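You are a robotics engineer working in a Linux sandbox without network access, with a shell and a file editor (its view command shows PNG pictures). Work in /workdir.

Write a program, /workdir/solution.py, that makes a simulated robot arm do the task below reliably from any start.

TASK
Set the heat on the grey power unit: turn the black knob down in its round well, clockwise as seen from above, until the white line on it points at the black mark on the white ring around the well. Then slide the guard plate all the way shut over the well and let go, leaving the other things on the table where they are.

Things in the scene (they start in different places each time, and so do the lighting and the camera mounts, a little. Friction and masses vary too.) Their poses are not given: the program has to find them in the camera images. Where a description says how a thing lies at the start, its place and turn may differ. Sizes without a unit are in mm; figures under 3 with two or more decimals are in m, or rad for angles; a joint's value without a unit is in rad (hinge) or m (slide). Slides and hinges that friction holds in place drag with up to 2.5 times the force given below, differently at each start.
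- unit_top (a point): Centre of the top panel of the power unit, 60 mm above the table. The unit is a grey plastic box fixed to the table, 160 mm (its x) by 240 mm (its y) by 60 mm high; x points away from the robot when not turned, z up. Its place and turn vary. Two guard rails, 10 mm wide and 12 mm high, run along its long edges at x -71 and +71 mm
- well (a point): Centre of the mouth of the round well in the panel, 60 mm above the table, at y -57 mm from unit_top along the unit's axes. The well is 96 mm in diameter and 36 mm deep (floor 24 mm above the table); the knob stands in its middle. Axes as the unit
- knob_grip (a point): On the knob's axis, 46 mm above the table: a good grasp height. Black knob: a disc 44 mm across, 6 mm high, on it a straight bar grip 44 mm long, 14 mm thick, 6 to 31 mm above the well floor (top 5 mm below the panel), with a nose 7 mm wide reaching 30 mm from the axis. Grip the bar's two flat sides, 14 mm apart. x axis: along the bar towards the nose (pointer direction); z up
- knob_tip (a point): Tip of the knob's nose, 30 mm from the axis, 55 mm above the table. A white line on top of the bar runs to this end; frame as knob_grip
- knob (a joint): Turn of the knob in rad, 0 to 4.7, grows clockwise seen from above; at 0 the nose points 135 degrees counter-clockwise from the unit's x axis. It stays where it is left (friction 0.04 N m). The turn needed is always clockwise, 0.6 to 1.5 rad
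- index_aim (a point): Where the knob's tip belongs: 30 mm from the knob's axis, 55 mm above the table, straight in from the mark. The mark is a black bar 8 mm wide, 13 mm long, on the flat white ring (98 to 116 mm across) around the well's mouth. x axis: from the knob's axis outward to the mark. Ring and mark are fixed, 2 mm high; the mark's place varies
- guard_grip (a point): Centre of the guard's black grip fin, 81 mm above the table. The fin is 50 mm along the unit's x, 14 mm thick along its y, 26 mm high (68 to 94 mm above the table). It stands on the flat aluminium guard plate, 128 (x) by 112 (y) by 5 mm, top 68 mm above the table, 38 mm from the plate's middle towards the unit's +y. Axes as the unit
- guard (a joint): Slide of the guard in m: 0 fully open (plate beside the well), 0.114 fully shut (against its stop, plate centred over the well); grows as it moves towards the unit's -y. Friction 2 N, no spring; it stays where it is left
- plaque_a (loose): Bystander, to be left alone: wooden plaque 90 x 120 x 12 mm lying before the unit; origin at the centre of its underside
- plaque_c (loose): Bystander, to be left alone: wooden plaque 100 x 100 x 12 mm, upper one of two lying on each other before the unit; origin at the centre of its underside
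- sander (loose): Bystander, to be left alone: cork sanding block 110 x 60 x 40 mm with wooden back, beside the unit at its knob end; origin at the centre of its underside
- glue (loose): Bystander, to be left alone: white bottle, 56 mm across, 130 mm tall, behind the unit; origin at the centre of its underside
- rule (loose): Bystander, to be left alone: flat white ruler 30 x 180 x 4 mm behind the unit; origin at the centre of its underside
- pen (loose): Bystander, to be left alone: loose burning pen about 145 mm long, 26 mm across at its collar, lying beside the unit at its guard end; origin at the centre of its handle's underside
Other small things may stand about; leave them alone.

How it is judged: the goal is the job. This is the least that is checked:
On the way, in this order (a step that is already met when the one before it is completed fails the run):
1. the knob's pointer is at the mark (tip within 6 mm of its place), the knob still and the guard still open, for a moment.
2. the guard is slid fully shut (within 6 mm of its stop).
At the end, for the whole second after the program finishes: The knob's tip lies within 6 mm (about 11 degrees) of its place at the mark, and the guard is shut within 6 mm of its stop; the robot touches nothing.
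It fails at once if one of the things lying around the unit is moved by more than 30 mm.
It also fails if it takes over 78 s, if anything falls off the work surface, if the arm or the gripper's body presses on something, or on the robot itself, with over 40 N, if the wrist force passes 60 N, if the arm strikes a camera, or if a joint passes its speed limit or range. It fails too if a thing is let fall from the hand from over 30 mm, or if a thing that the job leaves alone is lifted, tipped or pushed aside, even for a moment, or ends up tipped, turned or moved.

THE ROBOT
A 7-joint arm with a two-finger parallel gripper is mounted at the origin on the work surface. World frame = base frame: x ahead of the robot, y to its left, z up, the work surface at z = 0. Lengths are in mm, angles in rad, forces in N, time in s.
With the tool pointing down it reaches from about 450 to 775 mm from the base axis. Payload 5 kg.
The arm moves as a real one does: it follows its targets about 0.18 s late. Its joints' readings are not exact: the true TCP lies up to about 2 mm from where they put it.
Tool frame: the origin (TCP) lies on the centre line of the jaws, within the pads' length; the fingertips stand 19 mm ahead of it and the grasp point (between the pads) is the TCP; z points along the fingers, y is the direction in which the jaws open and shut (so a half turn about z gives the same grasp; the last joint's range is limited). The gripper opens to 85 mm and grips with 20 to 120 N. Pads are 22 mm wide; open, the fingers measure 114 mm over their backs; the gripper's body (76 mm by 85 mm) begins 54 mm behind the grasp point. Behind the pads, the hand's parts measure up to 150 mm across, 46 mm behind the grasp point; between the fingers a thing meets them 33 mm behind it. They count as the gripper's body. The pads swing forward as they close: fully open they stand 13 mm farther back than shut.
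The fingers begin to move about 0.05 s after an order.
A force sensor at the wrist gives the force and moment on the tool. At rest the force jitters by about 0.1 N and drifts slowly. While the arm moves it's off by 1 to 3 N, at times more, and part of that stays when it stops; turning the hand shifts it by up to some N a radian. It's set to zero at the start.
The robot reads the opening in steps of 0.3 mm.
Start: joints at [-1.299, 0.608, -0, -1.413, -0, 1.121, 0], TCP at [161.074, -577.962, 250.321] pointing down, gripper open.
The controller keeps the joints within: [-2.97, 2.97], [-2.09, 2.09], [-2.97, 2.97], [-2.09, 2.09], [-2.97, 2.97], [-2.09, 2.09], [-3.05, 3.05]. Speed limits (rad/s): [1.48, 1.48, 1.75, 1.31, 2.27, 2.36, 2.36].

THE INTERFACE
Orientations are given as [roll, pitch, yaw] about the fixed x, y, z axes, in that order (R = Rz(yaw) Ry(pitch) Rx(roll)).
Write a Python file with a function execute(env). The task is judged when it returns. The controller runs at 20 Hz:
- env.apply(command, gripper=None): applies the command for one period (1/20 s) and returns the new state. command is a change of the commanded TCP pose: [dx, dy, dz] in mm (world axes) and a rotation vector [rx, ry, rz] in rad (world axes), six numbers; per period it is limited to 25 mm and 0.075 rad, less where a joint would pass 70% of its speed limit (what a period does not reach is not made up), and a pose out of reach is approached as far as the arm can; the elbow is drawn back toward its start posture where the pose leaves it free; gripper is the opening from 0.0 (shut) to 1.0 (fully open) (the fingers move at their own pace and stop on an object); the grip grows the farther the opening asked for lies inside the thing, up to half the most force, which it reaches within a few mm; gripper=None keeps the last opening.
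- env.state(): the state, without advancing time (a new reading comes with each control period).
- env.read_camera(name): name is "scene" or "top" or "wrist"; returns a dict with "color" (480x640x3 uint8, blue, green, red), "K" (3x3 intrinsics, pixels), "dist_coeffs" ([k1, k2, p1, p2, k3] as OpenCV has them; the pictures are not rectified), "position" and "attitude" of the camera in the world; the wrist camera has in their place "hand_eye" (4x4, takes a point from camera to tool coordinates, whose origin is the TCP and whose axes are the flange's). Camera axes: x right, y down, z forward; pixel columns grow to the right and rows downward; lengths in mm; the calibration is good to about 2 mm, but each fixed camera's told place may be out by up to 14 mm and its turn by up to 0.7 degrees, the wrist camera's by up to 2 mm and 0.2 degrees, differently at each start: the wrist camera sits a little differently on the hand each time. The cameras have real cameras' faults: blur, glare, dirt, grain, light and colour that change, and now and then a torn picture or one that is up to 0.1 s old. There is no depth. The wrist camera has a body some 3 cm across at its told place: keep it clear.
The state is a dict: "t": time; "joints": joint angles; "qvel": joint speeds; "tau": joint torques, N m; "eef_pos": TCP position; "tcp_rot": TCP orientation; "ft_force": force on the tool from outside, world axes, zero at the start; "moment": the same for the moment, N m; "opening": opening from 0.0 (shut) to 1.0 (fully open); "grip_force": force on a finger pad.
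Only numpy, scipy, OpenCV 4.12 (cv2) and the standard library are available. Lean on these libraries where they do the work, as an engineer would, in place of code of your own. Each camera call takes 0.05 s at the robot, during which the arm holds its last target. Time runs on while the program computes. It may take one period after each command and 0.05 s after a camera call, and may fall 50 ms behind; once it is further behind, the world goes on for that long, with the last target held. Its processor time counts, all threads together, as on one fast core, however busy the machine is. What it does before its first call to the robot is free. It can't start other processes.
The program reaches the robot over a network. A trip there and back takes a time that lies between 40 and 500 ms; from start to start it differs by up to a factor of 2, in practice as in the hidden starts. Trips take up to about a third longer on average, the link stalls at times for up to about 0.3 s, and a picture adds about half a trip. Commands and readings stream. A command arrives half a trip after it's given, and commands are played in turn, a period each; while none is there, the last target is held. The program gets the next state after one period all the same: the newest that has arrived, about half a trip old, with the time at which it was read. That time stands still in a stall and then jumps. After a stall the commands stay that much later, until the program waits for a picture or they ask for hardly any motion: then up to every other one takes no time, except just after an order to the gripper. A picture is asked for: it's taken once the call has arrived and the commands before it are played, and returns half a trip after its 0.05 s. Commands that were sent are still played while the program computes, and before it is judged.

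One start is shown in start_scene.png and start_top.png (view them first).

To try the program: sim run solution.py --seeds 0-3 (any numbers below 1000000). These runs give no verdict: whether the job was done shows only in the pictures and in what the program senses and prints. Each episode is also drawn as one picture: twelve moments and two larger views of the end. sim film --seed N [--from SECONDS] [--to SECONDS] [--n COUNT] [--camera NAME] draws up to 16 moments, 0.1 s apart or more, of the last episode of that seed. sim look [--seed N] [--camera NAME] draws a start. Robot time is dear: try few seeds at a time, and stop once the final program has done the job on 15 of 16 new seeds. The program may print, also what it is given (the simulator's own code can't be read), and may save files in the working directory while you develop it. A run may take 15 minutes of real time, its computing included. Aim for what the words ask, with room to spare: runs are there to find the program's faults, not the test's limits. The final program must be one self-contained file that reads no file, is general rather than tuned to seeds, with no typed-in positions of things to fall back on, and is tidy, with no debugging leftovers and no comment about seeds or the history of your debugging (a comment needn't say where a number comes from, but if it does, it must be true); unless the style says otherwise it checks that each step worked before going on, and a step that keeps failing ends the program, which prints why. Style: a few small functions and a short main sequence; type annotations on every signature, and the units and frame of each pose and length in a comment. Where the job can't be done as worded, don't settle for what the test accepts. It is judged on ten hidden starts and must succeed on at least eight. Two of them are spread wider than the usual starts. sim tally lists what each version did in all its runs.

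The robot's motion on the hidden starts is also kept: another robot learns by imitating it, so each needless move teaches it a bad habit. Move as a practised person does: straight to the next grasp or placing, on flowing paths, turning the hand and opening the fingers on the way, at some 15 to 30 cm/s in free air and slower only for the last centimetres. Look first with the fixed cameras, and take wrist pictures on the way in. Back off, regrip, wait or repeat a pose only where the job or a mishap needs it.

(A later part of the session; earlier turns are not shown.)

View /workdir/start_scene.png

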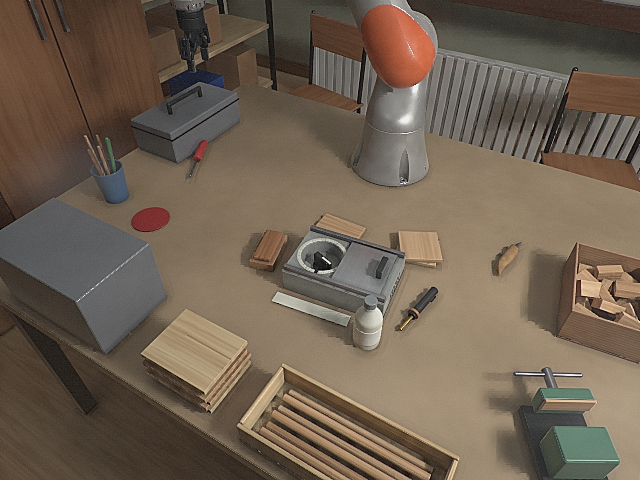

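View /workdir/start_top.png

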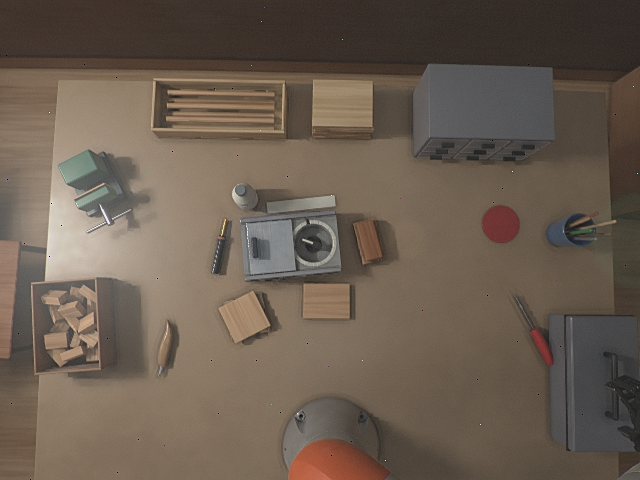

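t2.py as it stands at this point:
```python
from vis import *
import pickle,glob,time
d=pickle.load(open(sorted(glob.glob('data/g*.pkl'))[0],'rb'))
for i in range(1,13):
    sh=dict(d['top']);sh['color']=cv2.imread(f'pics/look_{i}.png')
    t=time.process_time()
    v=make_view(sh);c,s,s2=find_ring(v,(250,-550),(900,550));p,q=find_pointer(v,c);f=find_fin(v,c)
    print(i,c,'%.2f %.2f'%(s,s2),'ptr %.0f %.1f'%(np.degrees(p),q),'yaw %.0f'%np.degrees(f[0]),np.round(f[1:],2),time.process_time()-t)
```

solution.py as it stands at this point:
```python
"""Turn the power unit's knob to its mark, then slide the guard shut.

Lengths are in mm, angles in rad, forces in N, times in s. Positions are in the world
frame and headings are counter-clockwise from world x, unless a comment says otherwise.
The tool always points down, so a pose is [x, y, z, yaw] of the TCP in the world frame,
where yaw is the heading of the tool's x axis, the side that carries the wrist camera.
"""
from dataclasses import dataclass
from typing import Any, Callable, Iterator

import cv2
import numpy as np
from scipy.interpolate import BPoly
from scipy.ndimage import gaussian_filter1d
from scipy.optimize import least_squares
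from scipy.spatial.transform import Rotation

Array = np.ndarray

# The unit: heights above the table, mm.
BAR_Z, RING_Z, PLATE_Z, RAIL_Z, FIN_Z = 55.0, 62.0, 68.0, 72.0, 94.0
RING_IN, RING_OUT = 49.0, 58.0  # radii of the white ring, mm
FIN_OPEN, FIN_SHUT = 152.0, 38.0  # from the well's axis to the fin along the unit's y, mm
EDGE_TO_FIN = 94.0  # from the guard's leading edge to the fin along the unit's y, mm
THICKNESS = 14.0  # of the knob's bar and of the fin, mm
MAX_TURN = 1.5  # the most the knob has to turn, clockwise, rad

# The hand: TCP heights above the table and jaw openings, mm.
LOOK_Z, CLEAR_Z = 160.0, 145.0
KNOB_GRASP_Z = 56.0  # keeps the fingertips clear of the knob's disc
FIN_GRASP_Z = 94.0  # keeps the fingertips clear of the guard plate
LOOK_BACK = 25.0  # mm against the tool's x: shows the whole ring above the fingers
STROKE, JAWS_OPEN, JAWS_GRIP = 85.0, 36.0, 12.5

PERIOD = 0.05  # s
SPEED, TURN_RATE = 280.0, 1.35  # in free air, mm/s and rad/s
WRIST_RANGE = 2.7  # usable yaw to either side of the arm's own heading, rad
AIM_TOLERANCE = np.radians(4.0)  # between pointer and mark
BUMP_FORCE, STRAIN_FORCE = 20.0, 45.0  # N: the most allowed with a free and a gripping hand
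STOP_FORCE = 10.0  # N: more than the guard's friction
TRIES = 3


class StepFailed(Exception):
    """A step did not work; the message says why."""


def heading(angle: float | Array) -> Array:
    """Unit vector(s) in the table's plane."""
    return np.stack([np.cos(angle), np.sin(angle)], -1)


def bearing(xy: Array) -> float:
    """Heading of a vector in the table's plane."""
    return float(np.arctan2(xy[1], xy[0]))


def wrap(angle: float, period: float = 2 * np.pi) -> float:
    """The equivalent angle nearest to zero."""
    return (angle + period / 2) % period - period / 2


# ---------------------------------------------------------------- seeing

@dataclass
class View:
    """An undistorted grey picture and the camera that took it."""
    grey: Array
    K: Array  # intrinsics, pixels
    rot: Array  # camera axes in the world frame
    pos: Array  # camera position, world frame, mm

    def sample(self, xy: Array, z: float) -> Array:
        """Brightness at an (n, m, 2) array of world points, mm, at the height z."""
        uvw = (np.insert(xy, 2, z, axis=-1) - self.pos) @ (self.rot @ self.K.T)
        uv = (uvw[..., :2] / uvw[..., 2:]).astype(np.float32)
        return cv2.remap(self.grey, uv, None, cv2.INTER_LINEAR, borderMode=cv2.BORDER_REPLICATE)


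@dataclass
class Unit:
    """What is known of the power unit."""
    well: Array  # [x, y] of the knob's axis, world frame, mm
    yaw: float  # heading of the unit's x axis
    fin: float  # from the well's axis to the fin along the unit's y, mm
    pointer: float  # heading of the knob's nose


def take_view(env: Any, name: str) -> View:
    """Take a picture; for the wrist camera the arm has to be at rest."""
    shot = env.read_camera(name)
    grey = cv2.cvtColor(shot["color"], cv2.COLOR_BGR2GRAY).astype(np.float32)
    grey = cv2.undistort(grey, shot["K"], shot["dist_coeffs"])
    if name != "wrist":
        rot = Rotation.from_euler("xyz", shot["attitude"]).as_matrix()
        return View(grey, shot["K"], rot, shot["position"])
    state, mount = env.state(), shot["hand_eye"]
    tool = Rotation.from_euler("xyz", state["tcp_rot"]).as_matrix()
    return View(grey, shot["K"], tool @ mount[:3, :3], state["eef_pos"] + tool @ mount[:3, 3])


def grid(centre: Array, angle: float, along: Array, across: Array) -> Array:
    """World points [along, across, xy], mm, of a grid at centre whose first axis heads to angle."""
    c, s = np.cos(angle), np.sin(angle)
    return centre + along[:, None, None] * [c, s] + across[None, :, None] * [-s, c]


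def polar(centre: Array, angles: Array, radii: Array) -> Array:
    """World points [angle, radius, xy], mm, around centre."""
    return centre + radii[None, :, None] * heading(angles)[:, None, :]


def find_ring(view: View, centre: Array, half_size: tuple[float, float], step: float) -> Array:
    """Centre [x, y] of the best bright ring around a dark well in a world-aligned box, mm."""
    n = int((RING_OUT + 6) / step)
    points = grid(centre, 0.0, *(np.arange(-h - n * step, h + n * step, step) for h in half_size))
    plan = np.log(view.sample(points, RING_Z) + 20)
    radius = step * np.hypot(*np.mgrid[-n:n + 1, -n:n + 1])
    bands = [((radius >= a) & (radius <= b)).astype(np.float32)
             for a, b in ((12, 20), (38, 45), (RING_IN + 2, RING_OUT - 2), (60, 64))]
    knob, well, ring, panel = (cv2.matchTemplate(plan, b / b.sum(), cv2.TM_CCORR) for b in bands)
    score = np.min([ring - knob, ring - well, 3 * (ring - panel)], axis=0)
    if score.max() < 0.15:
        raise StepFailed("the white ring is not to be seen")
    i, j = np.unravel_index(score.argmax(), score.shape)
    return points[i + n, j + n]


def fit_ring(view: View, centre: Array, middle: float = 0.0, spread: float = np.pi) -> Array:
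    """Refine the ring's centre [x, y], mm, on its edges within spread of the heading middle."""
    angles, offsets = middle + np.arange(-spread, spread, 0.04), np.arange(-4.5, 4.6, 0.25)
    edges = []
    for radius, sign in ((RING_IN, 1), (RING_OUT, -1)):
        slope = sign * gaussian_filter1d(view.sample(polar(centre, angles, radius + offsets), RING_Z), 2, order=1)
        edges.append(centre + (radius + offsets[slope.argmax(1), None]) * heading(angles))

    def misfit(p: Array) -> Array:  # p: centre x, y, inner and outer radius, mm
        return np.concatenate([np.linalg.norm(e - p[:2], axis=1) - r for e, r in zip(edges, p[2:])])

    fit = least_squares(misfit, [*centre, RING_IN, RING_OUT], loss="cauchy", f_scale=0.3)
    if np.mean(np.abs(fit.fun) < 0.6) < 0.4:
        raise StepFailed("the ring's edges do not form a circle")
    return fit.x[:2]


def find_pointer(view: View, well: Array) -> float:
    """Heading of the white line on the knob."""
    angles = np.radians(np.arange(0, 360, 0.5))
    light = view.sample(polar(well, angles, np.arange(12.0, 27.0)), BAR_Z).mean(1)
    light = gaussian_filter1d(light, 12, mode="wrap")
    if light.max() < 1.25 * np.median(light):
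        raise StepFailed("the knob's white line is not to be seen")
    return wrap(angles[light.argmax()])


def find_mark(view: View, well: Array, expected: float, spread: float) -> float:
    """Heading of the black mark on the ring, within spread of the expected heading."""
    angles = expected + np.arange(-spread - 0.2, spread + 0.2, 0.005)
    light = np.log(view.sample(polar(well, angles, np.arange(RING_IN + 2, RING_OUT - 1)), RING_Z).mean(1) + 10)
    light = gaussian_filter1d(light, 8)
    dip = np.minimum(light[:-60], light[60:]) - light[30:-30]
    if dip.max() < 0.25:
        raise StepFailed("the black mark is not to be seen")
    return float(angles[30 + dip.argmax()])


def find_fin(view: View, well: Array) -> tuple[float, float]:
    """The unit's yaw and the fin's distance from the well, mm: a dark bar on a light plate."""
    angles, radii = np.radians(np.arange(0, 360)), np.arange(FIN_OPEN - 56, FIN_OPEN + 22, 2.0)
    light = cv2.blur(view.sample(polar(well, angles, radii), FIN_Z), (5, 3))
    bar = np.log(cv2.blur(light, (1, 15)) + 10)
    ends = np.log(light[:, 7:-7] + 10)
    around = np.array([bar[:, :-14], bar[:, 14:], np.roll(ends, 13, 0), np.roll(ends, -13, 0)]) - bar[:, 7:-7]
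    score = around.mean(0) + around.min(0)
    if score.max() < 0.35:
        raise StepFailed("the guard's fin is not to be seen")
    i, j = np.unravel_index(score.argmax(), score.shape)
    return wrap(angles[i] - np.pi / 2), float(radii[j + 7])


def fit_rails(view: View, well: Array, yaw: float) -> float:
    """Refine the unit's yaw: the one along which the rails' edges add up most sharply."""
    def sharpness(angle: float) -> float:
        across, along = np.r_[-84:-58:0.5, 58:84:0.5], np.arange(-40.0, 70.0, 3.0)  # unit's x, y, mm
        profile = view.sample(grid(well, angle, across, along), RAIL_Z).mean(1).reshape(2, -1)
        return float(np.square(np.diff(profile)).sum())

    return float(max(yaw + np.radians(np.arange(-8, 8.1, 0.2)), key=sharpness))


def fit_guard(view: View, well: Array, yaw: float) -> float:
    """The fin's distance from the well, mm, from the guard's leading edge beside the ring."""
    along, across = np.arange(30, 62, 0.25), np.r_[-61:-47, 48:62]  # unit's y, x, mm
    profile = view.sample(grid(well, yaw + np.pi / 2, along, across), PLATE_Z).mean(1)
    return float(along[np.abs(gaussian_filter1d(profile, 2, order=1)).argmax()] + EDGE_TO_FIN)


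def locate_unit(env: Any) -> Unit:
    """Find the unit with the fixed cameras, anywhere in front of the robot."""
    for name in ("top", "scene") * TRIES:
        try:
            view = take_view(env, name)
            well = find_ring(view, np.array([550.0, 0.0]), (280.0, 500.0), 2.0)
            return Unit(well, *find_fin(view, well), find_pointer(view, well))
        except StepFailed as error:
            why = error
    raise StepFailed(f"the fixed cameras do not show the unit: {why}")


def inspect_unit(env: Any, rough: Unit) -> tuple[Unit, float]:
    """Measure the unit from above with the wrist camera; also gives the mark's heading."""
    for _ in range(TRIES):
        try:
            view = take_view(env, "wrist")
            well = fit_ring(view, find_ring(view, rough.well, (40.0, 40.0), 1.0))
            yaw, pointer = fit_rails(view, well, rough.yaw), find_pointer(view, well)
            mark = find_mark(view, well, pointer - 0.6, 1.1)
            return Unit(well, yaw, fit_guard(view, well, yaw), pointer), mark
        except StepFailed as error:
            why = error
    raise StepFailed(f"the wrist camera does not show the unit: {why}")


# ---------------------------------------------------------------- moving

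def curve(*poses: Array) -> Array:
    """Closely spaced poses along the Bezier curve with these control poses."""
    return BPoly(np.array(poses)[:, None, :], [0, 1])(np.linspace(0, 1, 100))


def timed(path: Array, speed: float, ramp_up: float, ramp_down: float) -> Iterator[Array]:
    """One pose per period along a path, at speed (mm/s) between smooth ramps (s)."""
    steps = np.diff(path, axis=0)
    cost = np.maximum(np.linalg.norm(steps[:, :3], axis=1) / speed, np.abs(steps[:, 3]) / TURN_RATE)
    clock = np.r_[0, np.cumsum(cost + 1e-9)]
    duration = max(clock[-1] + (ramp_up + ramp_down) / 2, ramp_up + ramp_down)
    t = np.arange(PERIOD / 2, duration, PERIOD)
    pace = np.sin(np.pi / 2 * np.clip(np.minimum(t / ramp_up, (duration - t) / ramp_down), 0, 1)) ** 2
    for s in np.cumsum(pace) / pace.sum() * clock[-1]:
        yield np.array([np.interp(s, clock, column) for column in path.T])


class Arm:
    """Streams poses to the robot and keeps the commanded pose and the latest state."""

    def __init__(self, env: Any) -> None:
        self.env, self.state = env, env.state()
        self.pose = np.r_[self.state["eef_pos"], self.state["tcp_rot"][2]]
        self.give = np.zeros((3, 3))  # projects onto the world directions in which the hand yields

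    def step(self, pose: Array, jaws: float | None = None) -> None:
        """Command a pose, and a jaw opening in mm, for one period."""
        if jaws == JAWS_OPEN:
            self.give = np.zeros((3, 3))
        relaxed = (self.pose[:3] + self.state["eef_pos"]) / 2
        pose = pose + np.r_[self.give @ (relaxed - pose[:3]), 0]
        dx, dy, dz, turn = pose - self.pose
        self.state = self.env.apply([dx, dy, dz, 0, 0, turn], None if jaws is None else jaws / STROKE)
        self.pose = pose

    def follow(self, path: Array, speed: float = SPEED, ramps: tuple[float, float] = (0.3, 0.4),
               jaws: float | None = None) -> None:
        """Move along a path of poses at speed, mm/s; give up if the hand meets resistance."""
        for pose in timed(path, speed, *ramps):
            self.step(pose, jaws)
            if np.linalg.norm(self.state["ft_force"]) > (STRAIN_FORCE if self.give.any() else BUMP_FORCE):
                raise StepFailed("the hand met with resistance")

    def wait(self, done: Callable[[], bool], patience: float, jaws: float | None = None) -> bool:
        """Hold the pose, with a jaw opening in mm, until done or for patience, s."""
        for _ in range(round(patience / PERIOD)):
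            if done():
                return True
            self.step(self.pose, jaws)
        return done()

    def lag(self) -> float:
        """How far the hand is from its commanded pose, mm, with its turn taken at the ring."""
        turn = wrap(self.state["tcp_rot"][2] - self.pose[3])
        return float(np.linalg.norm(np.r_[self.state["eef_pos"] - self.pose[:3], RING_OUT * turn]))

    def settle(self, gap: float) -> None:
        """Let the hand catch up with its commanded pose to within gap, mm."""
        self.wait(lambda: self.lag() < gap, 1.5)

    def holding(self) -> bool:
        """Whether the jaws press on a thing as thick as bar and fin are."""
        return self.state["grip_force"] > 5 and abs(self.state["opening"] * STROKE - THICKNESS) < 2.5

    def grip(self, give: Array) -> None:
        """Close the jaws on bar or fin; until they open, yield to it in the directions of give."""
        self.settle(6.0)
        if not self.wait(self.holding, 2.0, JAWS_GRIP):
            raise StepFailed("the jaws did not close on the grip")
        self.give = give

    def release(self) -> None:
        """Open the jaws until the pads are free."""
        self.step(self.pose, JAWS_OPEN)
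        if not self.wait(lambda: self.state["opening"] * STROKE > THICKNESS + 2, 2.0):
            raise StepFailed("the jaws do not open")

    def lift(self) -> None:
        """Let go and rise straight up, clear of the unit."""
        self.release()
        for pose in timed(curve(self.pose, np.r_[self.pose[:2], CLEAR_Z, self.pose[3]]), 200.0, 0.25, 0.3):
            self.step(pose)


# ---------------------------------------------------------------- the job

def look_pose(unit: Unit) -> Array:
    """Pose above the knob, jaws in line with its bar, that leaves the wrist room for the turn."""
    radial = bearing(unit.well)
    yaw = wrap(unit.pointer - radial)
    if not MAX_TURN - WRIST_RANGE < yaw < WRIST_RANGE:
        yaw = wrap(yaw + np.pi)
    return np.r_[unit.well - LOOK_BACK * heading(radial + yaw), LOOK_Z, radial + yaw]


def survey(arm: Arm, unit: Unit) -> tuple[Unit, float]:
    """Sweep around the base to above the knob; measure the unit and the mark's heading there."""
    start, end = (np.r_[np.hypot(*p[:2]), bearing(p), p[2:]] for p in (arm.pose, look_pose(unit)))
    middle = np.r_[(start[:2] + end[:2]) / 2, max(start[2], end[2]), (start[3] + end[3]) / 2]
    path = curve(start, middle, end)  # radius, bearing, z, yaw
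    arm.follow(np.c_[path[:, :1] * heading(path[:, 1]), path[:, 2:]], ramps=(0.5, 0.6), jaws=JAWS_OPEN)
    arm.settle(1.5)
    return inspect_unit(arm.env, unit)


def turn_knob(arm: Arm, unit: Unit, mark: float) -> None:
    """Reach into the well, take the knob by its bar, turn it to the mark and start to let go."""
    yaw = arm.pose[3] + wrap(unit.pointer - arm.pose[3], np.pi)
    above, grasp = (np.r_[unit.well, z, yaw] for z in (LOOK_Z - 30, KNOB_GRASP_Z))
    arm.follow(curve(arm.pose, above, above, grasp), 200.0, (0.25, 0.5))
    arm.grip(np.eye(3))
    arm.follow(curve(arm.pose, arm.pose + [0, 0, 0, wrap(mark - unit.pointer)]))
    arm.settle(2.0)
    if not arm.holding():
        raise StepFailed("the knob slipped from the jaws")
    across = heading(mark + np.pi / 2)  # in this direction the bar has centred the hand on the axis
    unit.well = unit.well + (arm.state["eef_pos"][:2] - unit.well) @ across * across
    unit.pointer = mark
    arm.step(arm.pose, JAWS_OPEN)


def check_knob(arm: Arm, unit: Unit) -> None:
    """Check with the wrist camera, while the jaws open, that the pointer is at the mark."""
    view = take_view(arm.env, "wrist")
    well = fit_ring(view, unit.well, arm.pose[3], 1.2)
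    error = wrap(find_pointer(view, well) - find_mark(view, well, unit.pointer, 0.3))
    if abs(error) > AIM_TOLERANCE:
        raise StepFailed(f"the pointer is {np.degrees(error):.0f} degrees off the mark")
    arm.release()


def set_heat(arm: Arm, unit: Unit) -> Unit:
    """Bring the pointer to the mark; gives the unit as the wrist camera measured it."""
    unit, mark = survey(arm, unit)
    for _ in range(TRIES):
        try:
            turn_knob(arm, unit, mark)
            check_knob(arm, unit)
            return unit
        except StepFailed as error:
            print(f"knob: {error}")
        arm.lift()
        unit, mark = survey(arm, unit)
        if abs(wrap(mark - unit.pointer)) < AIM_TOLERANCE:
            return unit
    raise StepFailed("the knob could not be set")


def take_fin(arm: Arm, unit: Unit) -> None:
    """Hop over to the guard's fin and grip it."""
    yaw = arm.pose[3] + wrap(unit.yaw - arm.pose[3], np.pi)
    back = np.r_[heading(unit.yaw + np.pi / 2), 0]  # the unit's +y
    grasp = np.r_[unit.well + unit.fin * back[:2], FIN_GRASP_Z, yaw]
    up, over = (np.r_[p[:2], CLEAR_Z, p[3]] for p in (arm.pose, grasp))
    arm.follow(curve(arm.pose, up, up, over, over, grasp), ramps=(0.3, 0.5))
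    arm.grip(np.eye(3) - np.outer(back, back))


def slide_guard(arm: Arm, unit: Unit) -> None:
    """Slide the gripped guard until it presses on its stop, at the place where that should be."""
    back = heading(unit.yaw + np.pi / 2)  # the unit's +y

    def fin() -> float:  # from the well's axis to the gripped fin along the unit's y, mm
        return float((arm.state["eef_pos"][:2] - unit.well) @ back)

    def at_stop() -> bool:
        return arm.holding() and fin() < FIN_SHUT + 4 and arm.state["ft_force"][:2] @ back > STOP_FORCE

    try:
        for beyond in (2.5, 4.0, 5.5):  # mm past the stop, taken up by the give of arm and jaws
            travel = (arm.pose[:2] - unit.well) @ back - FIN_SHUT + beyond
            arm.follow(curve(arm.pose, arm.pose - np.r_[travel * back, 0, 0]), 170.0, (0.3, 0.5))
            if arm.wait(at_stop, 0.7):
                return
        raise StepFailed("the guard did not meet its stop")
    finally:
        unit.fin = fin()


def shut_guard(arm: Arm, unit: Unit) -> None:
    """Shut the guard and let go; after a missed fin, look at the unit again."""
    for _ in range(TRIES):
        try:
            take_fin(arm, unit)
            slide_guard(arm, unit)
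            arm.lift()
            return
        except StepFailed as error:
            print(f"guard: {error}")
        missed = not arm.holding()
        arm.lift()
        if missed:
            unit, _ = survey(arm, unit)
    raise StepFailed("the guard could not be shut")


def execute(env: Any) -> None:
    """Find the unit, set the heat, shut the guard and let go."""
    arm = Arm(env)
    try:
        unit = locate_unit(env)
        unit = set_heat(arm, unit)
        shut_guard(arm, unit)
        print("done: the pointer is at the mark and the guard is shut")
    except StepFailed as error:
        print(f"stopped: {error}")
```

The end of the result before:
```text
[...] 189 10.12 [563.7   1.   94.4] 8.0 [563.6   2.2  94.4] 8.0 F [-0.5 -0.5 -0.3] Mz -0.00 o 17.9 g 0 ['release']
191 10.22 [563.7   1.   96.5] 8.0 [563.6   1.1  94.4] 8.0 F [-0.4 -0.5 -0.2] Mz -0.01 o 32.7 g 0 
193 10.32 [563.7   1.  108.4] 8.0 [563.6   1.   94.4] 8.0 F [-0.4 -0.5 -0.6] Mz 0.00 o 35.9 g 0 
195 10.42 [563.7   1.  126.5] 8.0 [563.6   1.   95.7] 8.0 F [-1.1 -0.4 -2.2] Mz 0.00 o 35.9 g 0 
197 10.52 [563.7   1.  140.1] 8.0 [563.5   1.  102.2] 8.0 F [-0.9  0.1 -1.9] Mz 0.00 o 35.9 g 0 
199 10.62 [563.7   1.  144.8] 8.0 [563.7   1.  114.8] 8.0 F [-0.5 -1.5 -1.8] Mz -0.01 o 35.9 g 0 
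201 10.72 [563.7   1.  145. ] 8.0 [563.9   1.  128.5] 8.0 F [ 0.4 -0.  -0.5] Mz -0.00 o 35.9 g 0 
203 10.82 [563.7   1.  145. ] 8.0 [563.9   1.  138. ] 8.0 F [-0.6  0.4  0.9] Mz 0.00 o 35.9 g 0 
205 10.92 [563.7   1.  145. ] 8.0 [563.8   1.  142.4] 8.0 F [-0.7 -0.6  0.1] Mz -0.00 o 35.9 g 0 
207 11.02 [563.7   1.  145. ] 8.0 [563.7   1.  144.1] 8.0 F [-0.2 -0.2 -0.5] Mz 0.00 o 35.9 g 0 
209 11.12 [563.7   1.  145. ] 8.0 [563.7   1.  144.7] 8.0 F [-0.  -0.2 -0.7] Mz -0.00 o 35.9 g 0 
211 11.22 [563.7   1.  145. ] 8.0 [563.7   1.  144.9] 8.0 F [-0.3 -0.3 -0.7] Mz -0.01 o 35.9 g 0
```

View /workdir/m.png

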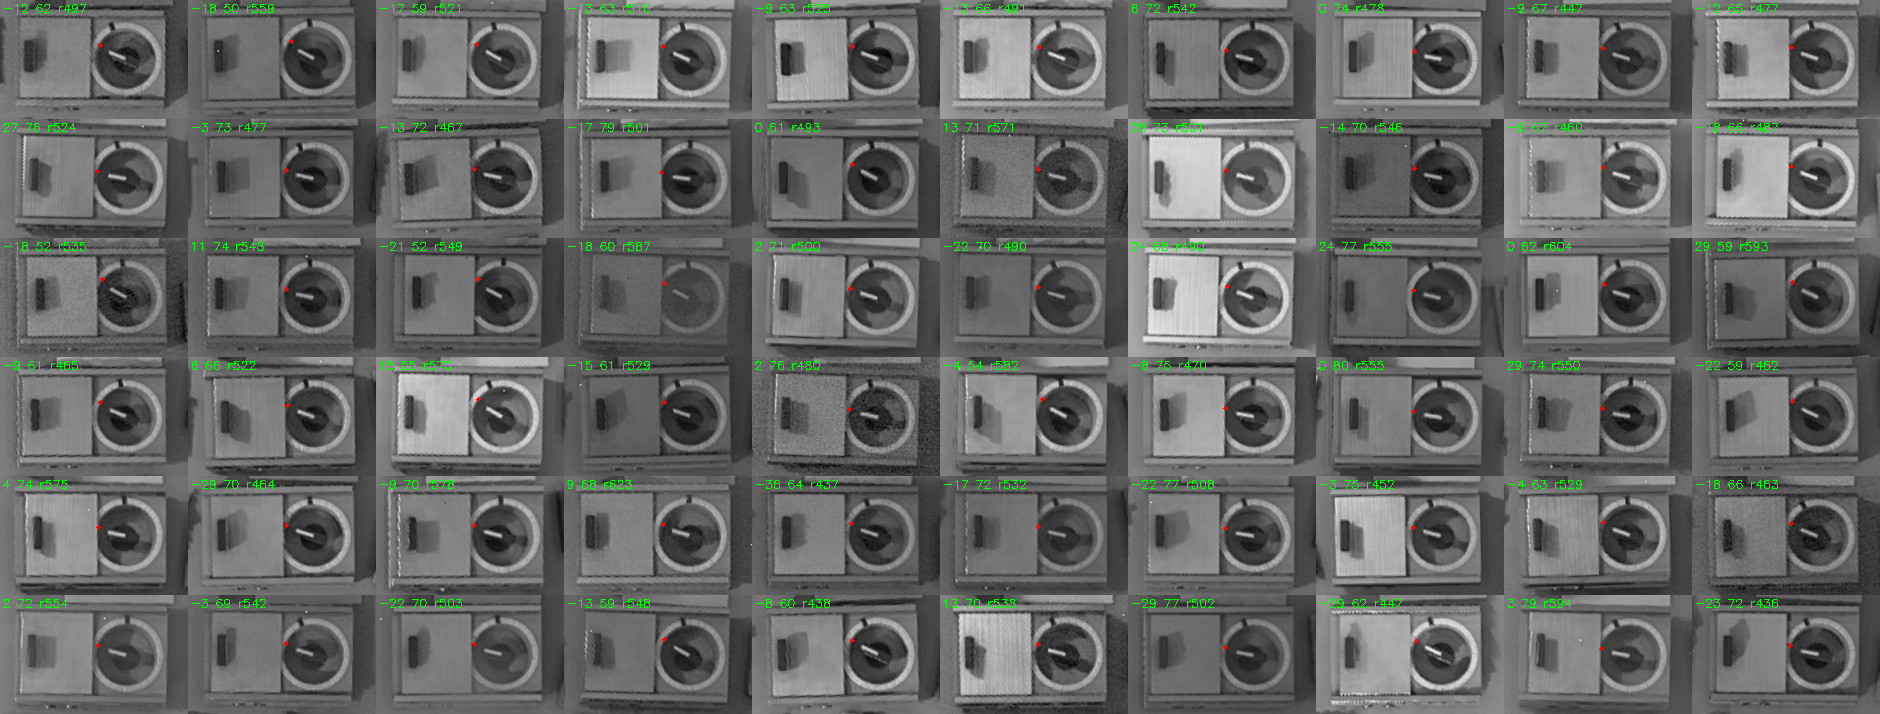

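```bash
cd /workdir; python3 - <<'E'
s=open('solution.py').read()
def rep(a,b):
    global s
    assert s.count(a)==1,a
    s=s.replace(a,b)
rep('''in which the hand yields
''','''in which the hand yields
        self.calm = self.state["ft_force"]  # the force reading of the free hand

    def force(self) -> Array:
        """Force on the hand, world frame, N, less the sensor's offset."""
        return self.state["ft_force"] - self.calm
''')
rep('''        for pose in timed(path, speed, *ramps):
''','''        gripping = self.give.any()
        if not gripping:
            self.calm = self.state["ft_force"]
        for pose in timed(path, speed, *ramps):
''')
rep('np.linalg.norm(self.state["ft_force"]) > (STRAIN_FORCE if self.give.any() else','np.linalg.norm(self.force()) > (STRAIN_FORCE if gripping else')
rep('arm.state["ft_force"][:2] @ back','arm.force()[:2] @ back')
rep('(2.5, 4.0, 5.5)','(2.3, 3.8, 5.3)')
open('solution.py','w').write(s)
E
cat > t6.py <<'E'
import pickle,glob,cv2,numpy as np,types,re,sys
src=open('solution.py').read()
src=src.replace('    if score.max() < 0.15','    M.setdefault("ring%d"%step,[]).append(score.max())\n    if score.max() < 0.15').replace('    if score.max() < 0.35','    M.setdefault("fin",[]).append(score.max())\n    if score.max() < 0.35').replace('    if dip.max()','    M.setdefault("mark",[]).append(dip.max())\n    if dip.max()').replace('    if light.max() < 1.25','    M.setdefault("ptr",[]).append(light.max()/np.median(light))\n    if light.max() < 1.25').replace('    if np.mean(np.abs(fit','    M.setdefault("fit%d"%spread,[]).append(np.mean(np.abs(fit.fun)<.6))\n    if np.mean(np.abs(fit')
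S=types.ModuleType('S');sys.modules['S']=S;S.M={};exec(src,S.__dict__)
class Env:
    def __init__(s,shot,st=None): s.shot,s.st=shot,st
    def read_camera(s,n): return s.shot
    def state(s): return s.st
def rep(t): print(t,{k:np.sort(v)[:4].round(2).tolist() for k,v in S.M.items()});S.M.clear()
d=pickle.load(open(sorted(glob.glob('data/g*.pkl'))[0],'rb'))
for l in open('looks.txt'):
    sh=dict(d['top']);sh['color']=cv2.imread(l.split()[-1]);S.locate_unit(Env(sh))
rep('top')
runs=[]
for f in sorted(glob.glob('data/r*')):
    sh=pickle.load(open(f,'rb'))['shots'];u=S.locate_unit(Env(sh[0][1]));runs.append((u,sh[1],sh[2]))
S.M.clear();rng=np.random.default_rng(0);Y,X=np.mgrid[:480,:640]
def deg(im,k):
    im=im.astype('f4')
    if k=='bright': im=im*1.5
    if k=='dark': im=im*.35+rng.normal(0,5,im.shape)
    if k=='blur': im=cv2.GaussianBlur(im,(0,0),2.5)
    if k=='smudge':
        a=.8*np.exp(-((X-rng.uniform(230,430))**2+(Y-rng.uniform(120,300))**2)/2/50**2)[...,None];im=im*(1-a)+a*rng.uniform(60,255)
    return im.clip(0,255).astype('u1')
ref={}
for k in('none','bright','dark','blur','smudge','smudge','smudge'):
    E=[]
    for i,(u,w,c) in enumerate(runs):
        try:
            v,m=S.inspect_unit(Env(dict(w[1],color=deg(w[1]['color'],k)),w[2]),u)
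            r=np.r_[v.well,v.fin,np.degrees([v.yaw,v.pointer,m])];E.append(abs(r-ref.setdefault(i,r)))
            view=S.take_view(Env(dict(c[1],color=deg(c[1]['color'],k)),c[2]),'wrist');wl=S.fit_ring(view,v.well,m,1.2)
            e=np.degrees(S.wrap(S.find_pointer(view,wl)-S.find_mark(view,wl,m,.3)))
            if abs(e)>2: print('chk',i,e)
        except S.StepFailed as e: print(i,e)
    print(np.max(E,0).round(1),end=' ');rep(k)
E
for s in 133 116 144 157 20; do sim run dev.py --seeds $s | grep -v -e drawn -e '1 run' -e printed -e pkl; done;  python3 t6.py
```

```text
seed 133: ran (12.71 s)
  peaks (forces smoothed over 0.04 s; joint_speed as a share of its limit): {'wrist_N': 14.74, 'joint_speed': 0.47}
    done: the pointer is at the mark and the guard is shut
    3.35 (Unit(well=array([ 540.84995285, -124.30604928]), yaw=-0.2652900463031379, fin=144.25, pointer=np.float64(0.959931088596881)), 0.11993108859685842)
    check err deg -0.08506631144415214
    turn_knob t 5.95 Fmax 15; take_fin t 7.95 Fmax 10; slide_guard t 9.4 Fmax 12; end 10.15 stop at 36.66696413832902
seed 116: ran (12.96 s)
  peaks (forces smoothed over 0.04 s; joint_speed as a share of its limit): {'wrist_N': 20.85, 'joint_speed': 0.42}
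    done: the pointer is at the mark and the guard is shut
    3.9417 (Unit(well=array([481.71870448,  78.41291957]), yaw=0.422369678982628, fin=145.5, pointer=np.float64(1.7540558982543013)), 0.6440558982542843)
    check err deg 0.09831525952230591
    turn_knob t 6.6417 Fmax 20; take_fin t 8.5 Fmax 14; slide_guard t 9.8 Fmax 17; end 10.55 stop at 36.97545305180209
seed 144: ran (12.0 s)
  peaks (forces smoothed over 0.04 s; joint_speed as a share of its limit): {'wrist_N': 18.75, 'joint_speed': 0.46}
    done: the pointer is at the mark and the guard is shut
    2.6917 (Unit(well=array([ 413.26884243, -218.68955166]), yaw=-0.6562437987498678, fin=149.25, pointer=np.float64(0.6021385919380435)), -0.3028614080619777)
    check err deg 0.35268045934074155
    turn_knob t 5.3917 Fmax 13; take_fin t 7.3833 Fmax 10; slide_guard t 8.7333 Fmax 19; end 9.4833 stop at 37.11849038125673
seed 157: ran (12.83 s)
  peaks (forces smoothed over 0.04 s; joint_speed as a share of its limit): {'wrist_N': 21.78, 'joint_speed': 0.4}
    done: the pointer is at the mark and the guard is shut
    3.6083 (Unit(well=array([455.55838937,   5.6016472 ]), yaw=-0.48869219055841195, fin=143.75, pointer=np.float64(0.6283185307179586)), -0.18168146928206463)
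    check err deg -0.16337638953282363
    turn_knob t 6.2083 Fmax 16; take_fin t 8.2167 Fmax 8; slide_guard t 9.5167 Fmax 23; end 10.2667 stop at 37.42786656648532
seed 20: ran (12.02 s)
  peaks (forces smoothed over 0.04 s; joint_speed as a share of its limit): {'wrist_N': 19.35, 'joint_speed': 0.53}
    done: the pointer is at the mark and the guard is shut
    3.2417 (Unit(well=array([457.94273107, -61.56887204]), yaw=-0.20594885173533106, fin=146.5, pointer=np.float64(0.9773843811168241)), 0.23738438111679938)
    check err deg 0.6853557372477405
    turn_knob t 5.6917 Fmax 16; take_fin t 7.5583 Fmax 14; slide_guard t 8.8583 Fmax 19; end 9.6083 stop at 37.214779530488016
top {'ring2': [0.3400000035762787, 0.5099999904632568, 0.5299999713897705, 0.5400000214576721], 'fin': [0.5400000214576721, 0.6899999976158142, 0.7200000286102295, 0.7400000095367432], 'ptr': [1.600000023841858, 2.0299999713897705, 2.069999933242798, 2.240000009536743]}
[0. 0. 0. 0. 0. 0.] none {'ring1': [0.4099999964237213, 0.5699999928474426, 0.5699999928474426, 0.6499999761581421], 'fit3': [0.45, 0.76, 0.79, 0.79], 'ptr': [1.840000033378601, 2.2899999618530273, 2.2899999618530273, 2.3299999237060547], 'mark': [0.41999998688697815, 0.6100000143051147, 0.6100000143051147, 0.6299999952316284], 'fit1': [0.74, 0.77, 0.77, 0.77]}
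0 the wrist camera does not show the unit: the ring's edges do not form a circle
11 the wrist camera does not show the unit: the ring's edges do not form a circle
[0.2 0.5 0.5 0.4 0.5 1.1] bright {'ring1': [0.18000000715255737, 0.18000000715255737, 0.18000000715255737, 0.33000001311302185], 'fit3': [0.36, 0.36, 0.36, 0.39], 'ptr': [1.8300000429153442, 1.8300000429153442, 2.309999942779541, 2.309999942779541], 'mark': [0.3400000035762787, 0.3400000035762787, 0.3700000047683716, 0.7599999904632568], 'fit1': [0.69, 0.69, 0.72, 0.74]}
0 the wrist camera does not show the unit: the ring's edges do not form a circle
[0.  0.1 0.2 0.2 0.5 0.3] dark {'ring1': [0.3499999940395355, 0.3499999940395355, 0.3499999940395355, 0.46000000834465027], 'fit3': [0.39, 0.39, 0.39, 0.72], 'ptr': [2.190000057220459, 2.299999952316284, 2.309999942779541, 2.9600000381469727], 'mark': [0.3799999952316284, 0.5400000214576721, 0.5600000023841858, 0.7300000190734863], 'fit1': [0.7, 0.73, 0.78, 0.85]}
[0.2 0.5 0.5 0.4 1.  0.7] blur {'ring1': [0.4000000059604645, 0.550000011920929, 0.550000011920929, 0.6299999952316284], 'fit3': [0.49, 0.74, 0.75, 0.75], 'ptr': [1.7699999809265137, 2.130000114440918, 2.130000114440918, 2.259999990463257], 'mark': [0.3799999952316284, 0.5400000214576721, 0.5400000214576721, 0.550000011920929], 'fit1': [0.7, 0.78, 0.78, 0.78]}
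1 the black mark is not to be seen
8 the wrist camera does not show the unit: the black mark is not to be seen
12 the wrist camera does not show the unit: the black mark is not to be seen
13 the black mark is not to be seen
[0.1 0.2 0.2 0.2 0.5 0.6] smudge {'ring1': [0.3799999952316284, 0.41999998688697815, 0.46000000834465027, 0.49000000953674316], 'fit3': [0.48, 0.75, 0.79, 0.79], 'ptr': [1.350000023841858, 1.6299999952316284, 1.690000057220459, 1.7599999904632568], 'mark': [0.05000000074505806, 0.10999999940395355, 0.11999999731779099, 0.11999999731779099], 'fit1': [0.71, 0.77, 0.77, 0.8]}
0 the wrist camera does not show the unit: the ring's edges do not form a circle
14 the black mark is not to be seen
[0.1 0.1 0.2 0.2 0.5 0.3] smudge {'ring1': [0.20999999344348907, 0.3499999940395355, 0.3499999940395355, 0.3499999940395355], 'fit3': [0.4, 0.4, 0.4, 0.74], 'ptr': [1.309999942779541, 1.399999976158142, 1.5299999713897705, 1.649999976158142], 'mark': [0.20000000298023224, 0.25999999046325684, 0.28999999165534973, 0.3499999940395355], 'fit1': [0.72, 0.77, 0.77, 0.85]}
0 the ring's edges do not form a circle
3 the wrist camera does not show the unit: the white ring is not to be seen
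7 the wrist camera does not show the unit: the black mark is not to be seen
9 the wrist camera does not show the unit: the white ring is not to be seen
13 the black mark is not to be seen
[  1.6   1.1   0.2   0.2 171.  156.1] smudge {'ring1': [0.11999999731779099, 0.11999999731779099, 0.11999999731779099, 0.15000000596046448], 'fit3': [0.45, 0.68, 0.75, 0.75], 'ptr': [1.409999966621399, 1.5099999904632568, 1.7000000476837158, 1.7000000476837158], 'mark': [0.0, 0.0, 0.0, 0.05999999865889549], 'fit1': [0.26, 0.73, 0.77, 0.78]}
```

```bash
cd /workdir; python3 - <<'E'
s=open('solution.py').read()
def rep(a,b):
    global s
    assert s.count(a)==1,a
    s=s.replace(a,b)
rep('if np.mean(np.abs(fit.fun) < 0.6) < 0.4:','if np.mean(np.abs(fit.fun.reshape(2, -1)) < 0.6, axis=1).max() < 0.45:')
rep('''    light = view.sample(polar(well, angles, np.arange(12.0, 27.0)), BAR_Z).mean(1)
    light = gaussian_filter1d(light, 12, mode="wrap")
    if light.max() < 1.25 * np.median(light):
''','''    light = np.log(view.sample(polar(well, angles, np.arange(12.0, 27.0)), BAR_Z).mean(1) + 10)
    light = gaussian_filter1d(light, 12, mode="wrap")
    ridge = light - (np.roll(light, 45) + np.roll(light, -45)) / 2
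    if ridge.max() < 0.15:
''')
rep('angles[light.argmax()]','angles[ridge.argmax()]')
rep('dip.max() < 0.25','dip.max() < 0.18')
a=s.index('def find_fin');b=s.index('def fit_guard')
s=s[:a]+'''def find_fin(view: View, well: Array) -> tuple[float, float]:
    """The unit's yaw, within 90 degrees of world x, and the fin's distance from the well, mm."""
    angles, radii = np.radians(np.arange(-13, 194)), np.arange(FIN_OPEN - 56, FIN_OPEN + 22, 2.0)
    light = cv2.blur(view.sample(polar(well, angles, radii), FIN_Z), (5, 3))
    bar, spot = np.log(cv2.blur(light, (1, 15)) + 10)[13:-13], np.log(light + 10)[:, 7:-7]
    around = np.array([bar[:, :-14], bar[:, 14:], spot[:-26], spot[26:]]) - bar[:, 7:-7]
    score = around.mean(0) + around.min(0)  # a dark bar, lighter at both sides and both ends
    if score.max() < 0.35:
        raise StepFailed("the guard's fin is not to be seen")
    i, j = np.unravel_index(score.argmax(), score.shape)
    return float(angles[i + 13] - np.pi / 2), float(radii[j + 7])


def fit_rails(view: View, well: Array, yaw: float) -> float:
    """Refine the unit's yaw: the one along which the rails' edges add up most sharply."""
    angles = yaw + np.radians(np.arange(-8, 8.1, 0.2))
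    across, along = np.r_[-84:-58:0.5, 58:84:0.5], np.arange(-40.0, 70.0, 3.0)  # unit's x, y, mm
    profiles = np.array([view.sample(grid(well, a, across, along), RAIL_Z).mean(1) for a in angles])
    sharpness = np.square(np.diff(profiles.reshape(len(angles), 2, -1))).sum((1, 2))
    if sharpness.max() < 1.5 * max(sharpness[0], sharpness[-1]):
        raise StepFailed("the rails are not where the fixed cameras put them")
    return float(angles[sharpness.argmax()])


'''+s[b:]
a=s.index('def inspect_unit');b=s.index('# ---------------------------------------------------------------- moving')
s=s[:a]+'''def inspect_unit(env: Any, rough: Unit) -> tuple[Unit, float]:
    """Measure the unit from above with the wrist camera; also gives the mark's heading."""
    view = take_view(env, "wrist")
    well = fit_ring(view, find_ring(view, rough.well, (40.0, 40.0), 1.0))
    yaw, pointer = fit_rails(view, well, rough.yaw), find_pointer(view, well)
    mark = find_mark(view, well, pointer - MAX_TURN / 2, MAX_TURN / 2 + 0.3)
    return Unit(well, yaw, fit_guard(view, well, yaw), pointer), mark


'''+s[b:]
rep('''    arm.settle(1.5)
    return inspect_unit(arm.env, unit)
''','''    spot = arm.pose
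    for aside in (0.0, 40.0, -40.0):  # mm to the tool's side: gets out from behind glare or dirt
        if aside:
            arm.follow(curve(arm.pose, spot + np.r_[aside * heading(spot[3] + np.pi / 2), 0, 0]))
        arm.settle(1.5)
        try:
            return inspect_unit(arm.env, unit)
        except StepFailed as error:
            print(f"wrist camera: {error}")
    raise StepFailed("the wrist camera does not show the unit")
''')
rep('''            why = error
    raise StepFailed(f"the fixed cameras do not show the unit: {why}")''','''            print(f"{name} camera: {error}")
    raise StepFailed("the fixed cameras do not show the unit")''')
open('solution.py','w').write(s)
t=open('t6.py').read()
t=t.replace("S=types","""src=src.replace('    if ridge.max()','    M.setdefault("ptr",[]).append(ridge.max())\\n    if ridge.max()').replace('    if sharpness.max()','    M.setdefault("rail",[]).append(sharpness.max()/max(sharpness[[0,-1]]))\\n    if sharpness.max()')
src=src.replace('np.mean(np.abs(fit.fun)<.6)','np.mean(np.abs(fit.fun.reshape(2,-1))<.6,axis=1).max()')
S=types""").replace("np.sort(v)[:4].round(2)","np.sort(v)[:3].astype(float).round(2)")
open('t6.py','w').write(t)
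E
python3 t6.py
```

```text
top {'ring2': [0.34, 0.51, 0.53], 'fin': [0.54, 0.69, 0.72], 'ptr': [0.42, 0.65, 0.72]}
[0. 0. 0. 0. 0. 0.] none {'ring1': [0.41, 0.57, 0.57], 'fit3': [0.52, 0.78, 0.79], 'rail': [5.73, 7.87, 8.05], 'ptr': [0.85, 1.01, 1.01], 'mark': [0.42, 0.61, 0.61], 'fit1': [0.77, 0.77, 0.78]}
0 the rails are not where the fixed cameras put them
[0.6 1.2 1.  0.4 2.5 1.1] bright {'ring1': [0.18, 0.33, 0.33], 'fit3': [0.53, 0.53, 0.61], 'rail': [1.46, 7.08, 7.73], 'ptr': [0.79, 0.82, 0.82], 'mark': [0.34, 0.34, 0.37], 'fit1': [0.73, 0.75, 0.78]}
0 the ring's edges do not form a circle
[0.  0.1 0.2 0.2 0.5 0.4] dark {'ring1': [0.35, 0.46, 0.46], 'fit3': [0.45, 0.73, 0.75], 'rail': [5.4, 6.6, 7.25], 'ptr': [0.53, 0.88, 0.88], 'mark': [0.38, 0.54, 0.56], 'fit1': [0.7, 0.77, 0.82]}
[0.2 0.5 0.5 0.4 1.  0.7] blur {'ring1': [0.4, 0.55, 0.55], 'fit3': [0.53, 0.77, 0.78], 'rail': [2.99, 3.15, 3.77], 'ptr': [0.76, 0.91, 0.91], 'mark': [0.39, 0.54, 0.54], 'fit1': [0.75, 0.78, 0.8]}
1 the black mark is not to be seen
chk 7 -175.77520411576836
chk 8 -64.82197071198894
12 the black mark is not to be seen
[ 0.2  0.3  0.5  0.2  1.  63.6] smudge {'ring1': [0.38, 0.42, 0.46], 'fit3': [0.56, 0.75, 0.76], 'rail': [5.68, 5.9, 7.73], 'ptr': [0.34, 0.34, 0.56], 'mark': [0.07, 0.11, 0.23], 'fit1': [0.52, 0.75, 0.78]}
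1 the black mark is not to be seen
[0.  0.1 0.2 0.2 1.5 0.6] smudge {'ring1': [0.22, 0.37, 0.47], 'fit3': [0.53, 0.78, 0.8], 'rail': [6.14, 6.16, 6.19], 'ptr': [0.24, 0.45, 0.6], 'mark': [0.1, 0.28, 0.28], 'fit1': [0.77, 0.77, 0.8]}
1 the black mark is not to be seen
6 the black mark is not to be seen
[0.1 0.3 0.2 0.2 1.  1.1] smudge {'ring1': [0.34, 0.35, 0.38], 'fit3': [0.53, 0.75, 0.78], 'rail': [5.96, 7.84, 7.84], 'ptr': [0.37, 0.4, 0.54], 'mark': [0.11, 0.13, 0.24], 'fit1': [0.77, 0.8, 0.82]}
```

```bash
cd /workdir; python3 - <<'E'
s=open('solution.py').read()
def rep(a,b,n=1):
    global s
    assert s.count(a)==n,a
    s=s.replace(a,b)
rep('.max() < 0.45','.max() < 0.4')
rep("MAX_TURN = 1.5  # the most the knob has to turn, clockwise, rad","MIN_TURN, MAX_TURN = 0.6, 1.5  # clockwise, from the pointer's start to the mark")
rep("""    pointer: float  # heading of the knob's nose
""","""    pointer: float  # heading of the knob's nose
    mark: float | None = None  # heading of the mark from the knob's axis, once it has been seen
""")
rep("np.arange(-spread - 0.2, spread + 0.2, 0.005)","np.arange(-spread - 0.15, spread + 0.15, 0.005)")
rep('''-> tuple[Unit, float]:
    """Measure the unit from above with the wrist camera; also gives the mark's heading."""''','''-> Unit:
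    """Measure the unit from above with the wrist camera."""''')
rep('''    mark = find_mark(view, well, pointer - MAX_TURN / 2, MAX_TURN / 2 + 0.3)
    return Unit(well, yaw, fit_guard(view, well, yaw), pointer), mark
''','''    if rough.mark is None:
        mark = find_mark(view, well, pointer - (MIN_TURN + MAX_TURN) / 2, (MAX_TURN - MIN_TURN) / 2 + 0.15)
    else:
        mark = find_mark(view, well, rough.mark, 0.3)
    return Unit(well, yaw, fit_guard(view, well, yaw), pointer, mark)
''')
rep('''-> tuple[Unit, float]:
    """Sweep around the base to above the knob; measure the unit and the mark's heading there."""''','''-> Unit:
    """Sweep around the base to above the knob and measure the unit from there."""''')
rep('unit: Unit, mark: float)','unit: Unit)')
rep('wrap(mark - unit.pointer)','wrap(unit.mark - unit.pointer)',2)
rep('heading(mark + np.pi / 2)','heading(unit.mark + np.pi / 2)')
rep('unit.pointer = mark','unit.pointer = unit.mark')
rep('well, unit.pointer, 0.3','well, unit.mark, 0.3')
rep('unit, mark = survey','unit = survey',2)
rep('unit, _ = survey','unit = survey')
rep('turn_knob(arm, unit, mark)','turn_knob(arm, unit)')
open('solution.py','w').write(s)
t=open('t6.py').read().replace("v,m=S.inspect_unit(Env(dict(w[1],color=deg(w[1]['color'],k)),w[2]),u)","v=S.inspect_unit(Env(dict(w[1],color=deg(w[1]['color'],k)),w[2]),u);m=v.mark")
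open('t6.py','w').write(t)
E
python3 t6.py | cut -c1-70
cat > fault.py <<'E'
import sys; sys.path.insert(0,'/workdir')
import solution as S, dev, numpy as np
def execute(env):
    f=S.inspect_unit;n=[0]
    def bad(e,r):
        n[0]+=1
        if n[0]==1: raise S.StepFailed('injected')
        u=f(e,r)
        if n[0]==2: u.mark+=0.2
        if n[0]==3: u.fin-=45
        return u
    S.inspect_unit=bad
    dev.execute(env)
E
sim run fault.py --seeds 3
```

```text
top {'ring2': [0.34, 0.51, 0.53], 'fin': [0.54, 0.69, 0.72], 'ptr': [0
[0. 0. 0. 0. 0. 0.] none {'ring1': [0.41, 0.57, 0.57], 'fit3': [0.52, 
0 the rails are not where the fixed cameras put them
[0.6 1.2 1.  0.4 2.5 1.1] bright {'ring1': [0.18, 0.33, 0.33], 'fit3':
[0.3 0.9 1.  0.2 1.  1. ] dark {'ring1': [0.35, 0.46, 0.46], 'fit3': [
[0.2 0.5 0.5 0.4 1.  0.7] blur {'ring1': [0.4, 0.55, 0.55], 'fit3': [0
[0.5 1.1 0.8 0.  2.  1.1] smudge {'ring1': [0.26, 0.35, 0.46], 'fit3':
0 the ring's edges do not form a circle
[0.  0.3 0.2 0.2 1.  0.9] smudge {'ring1': [0.3, 0.41, 0.46], 'fit3': 
chk 13 160.97718691776953
[0.1 0.1 0.2 0.2 1.  0.7] smudge {'ring1': [0.35, 0.4, 0.47], 'fit3': 
seed 3: ran (24.22 s)
  peaks (forces smoothed over 0.04 s; joint_speed as a share of its limit): {'wrist_N': 21.2, 'joint_speed': 0.45}
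  printed:
    wrist camera: injected
    knob: the pointer is 12 degrees off the mark
    guard: the jaws did not close on the grip
    done: the pointer is at the mark and the guard is shut
    4.6417 Unit(well=array([566.21319425, -34.22650456]), yaw=0.14311699866353514, fin=150.25, pointer=np.float64(1.3002702927357754), mark=0.365270292735776)
    9.8333 Unit(well=array([566.29882423, -34.5261887 ]), yaw=0.13613568165555795, fin=105.25, pointer=np.float64(0.3839724354387526), mark=0.16527029273577626)
    17.9667 Unit(well=array([566.53314252, -34.6902719 ]), yaw=0.13264502315156942, fin=150.25, pointer=np.float64(0.17453292519943275), mark=0.1652702927357767)
    check err deg 0.5307097473483556
    turn_knob t 7.4417 Fmax 6; turn_knob t 12.0833 Fmax 10; take_fin t 19.5667 Fmax 8; slide_guard t 20.8667 Fmax 22; end 21.6167 stop at 37.730252603607404
    /workdir/data/r1799214328129673559.pkl
seed 3 drawn, picture: /workdir/pics/film_26_3.png
1 run
```

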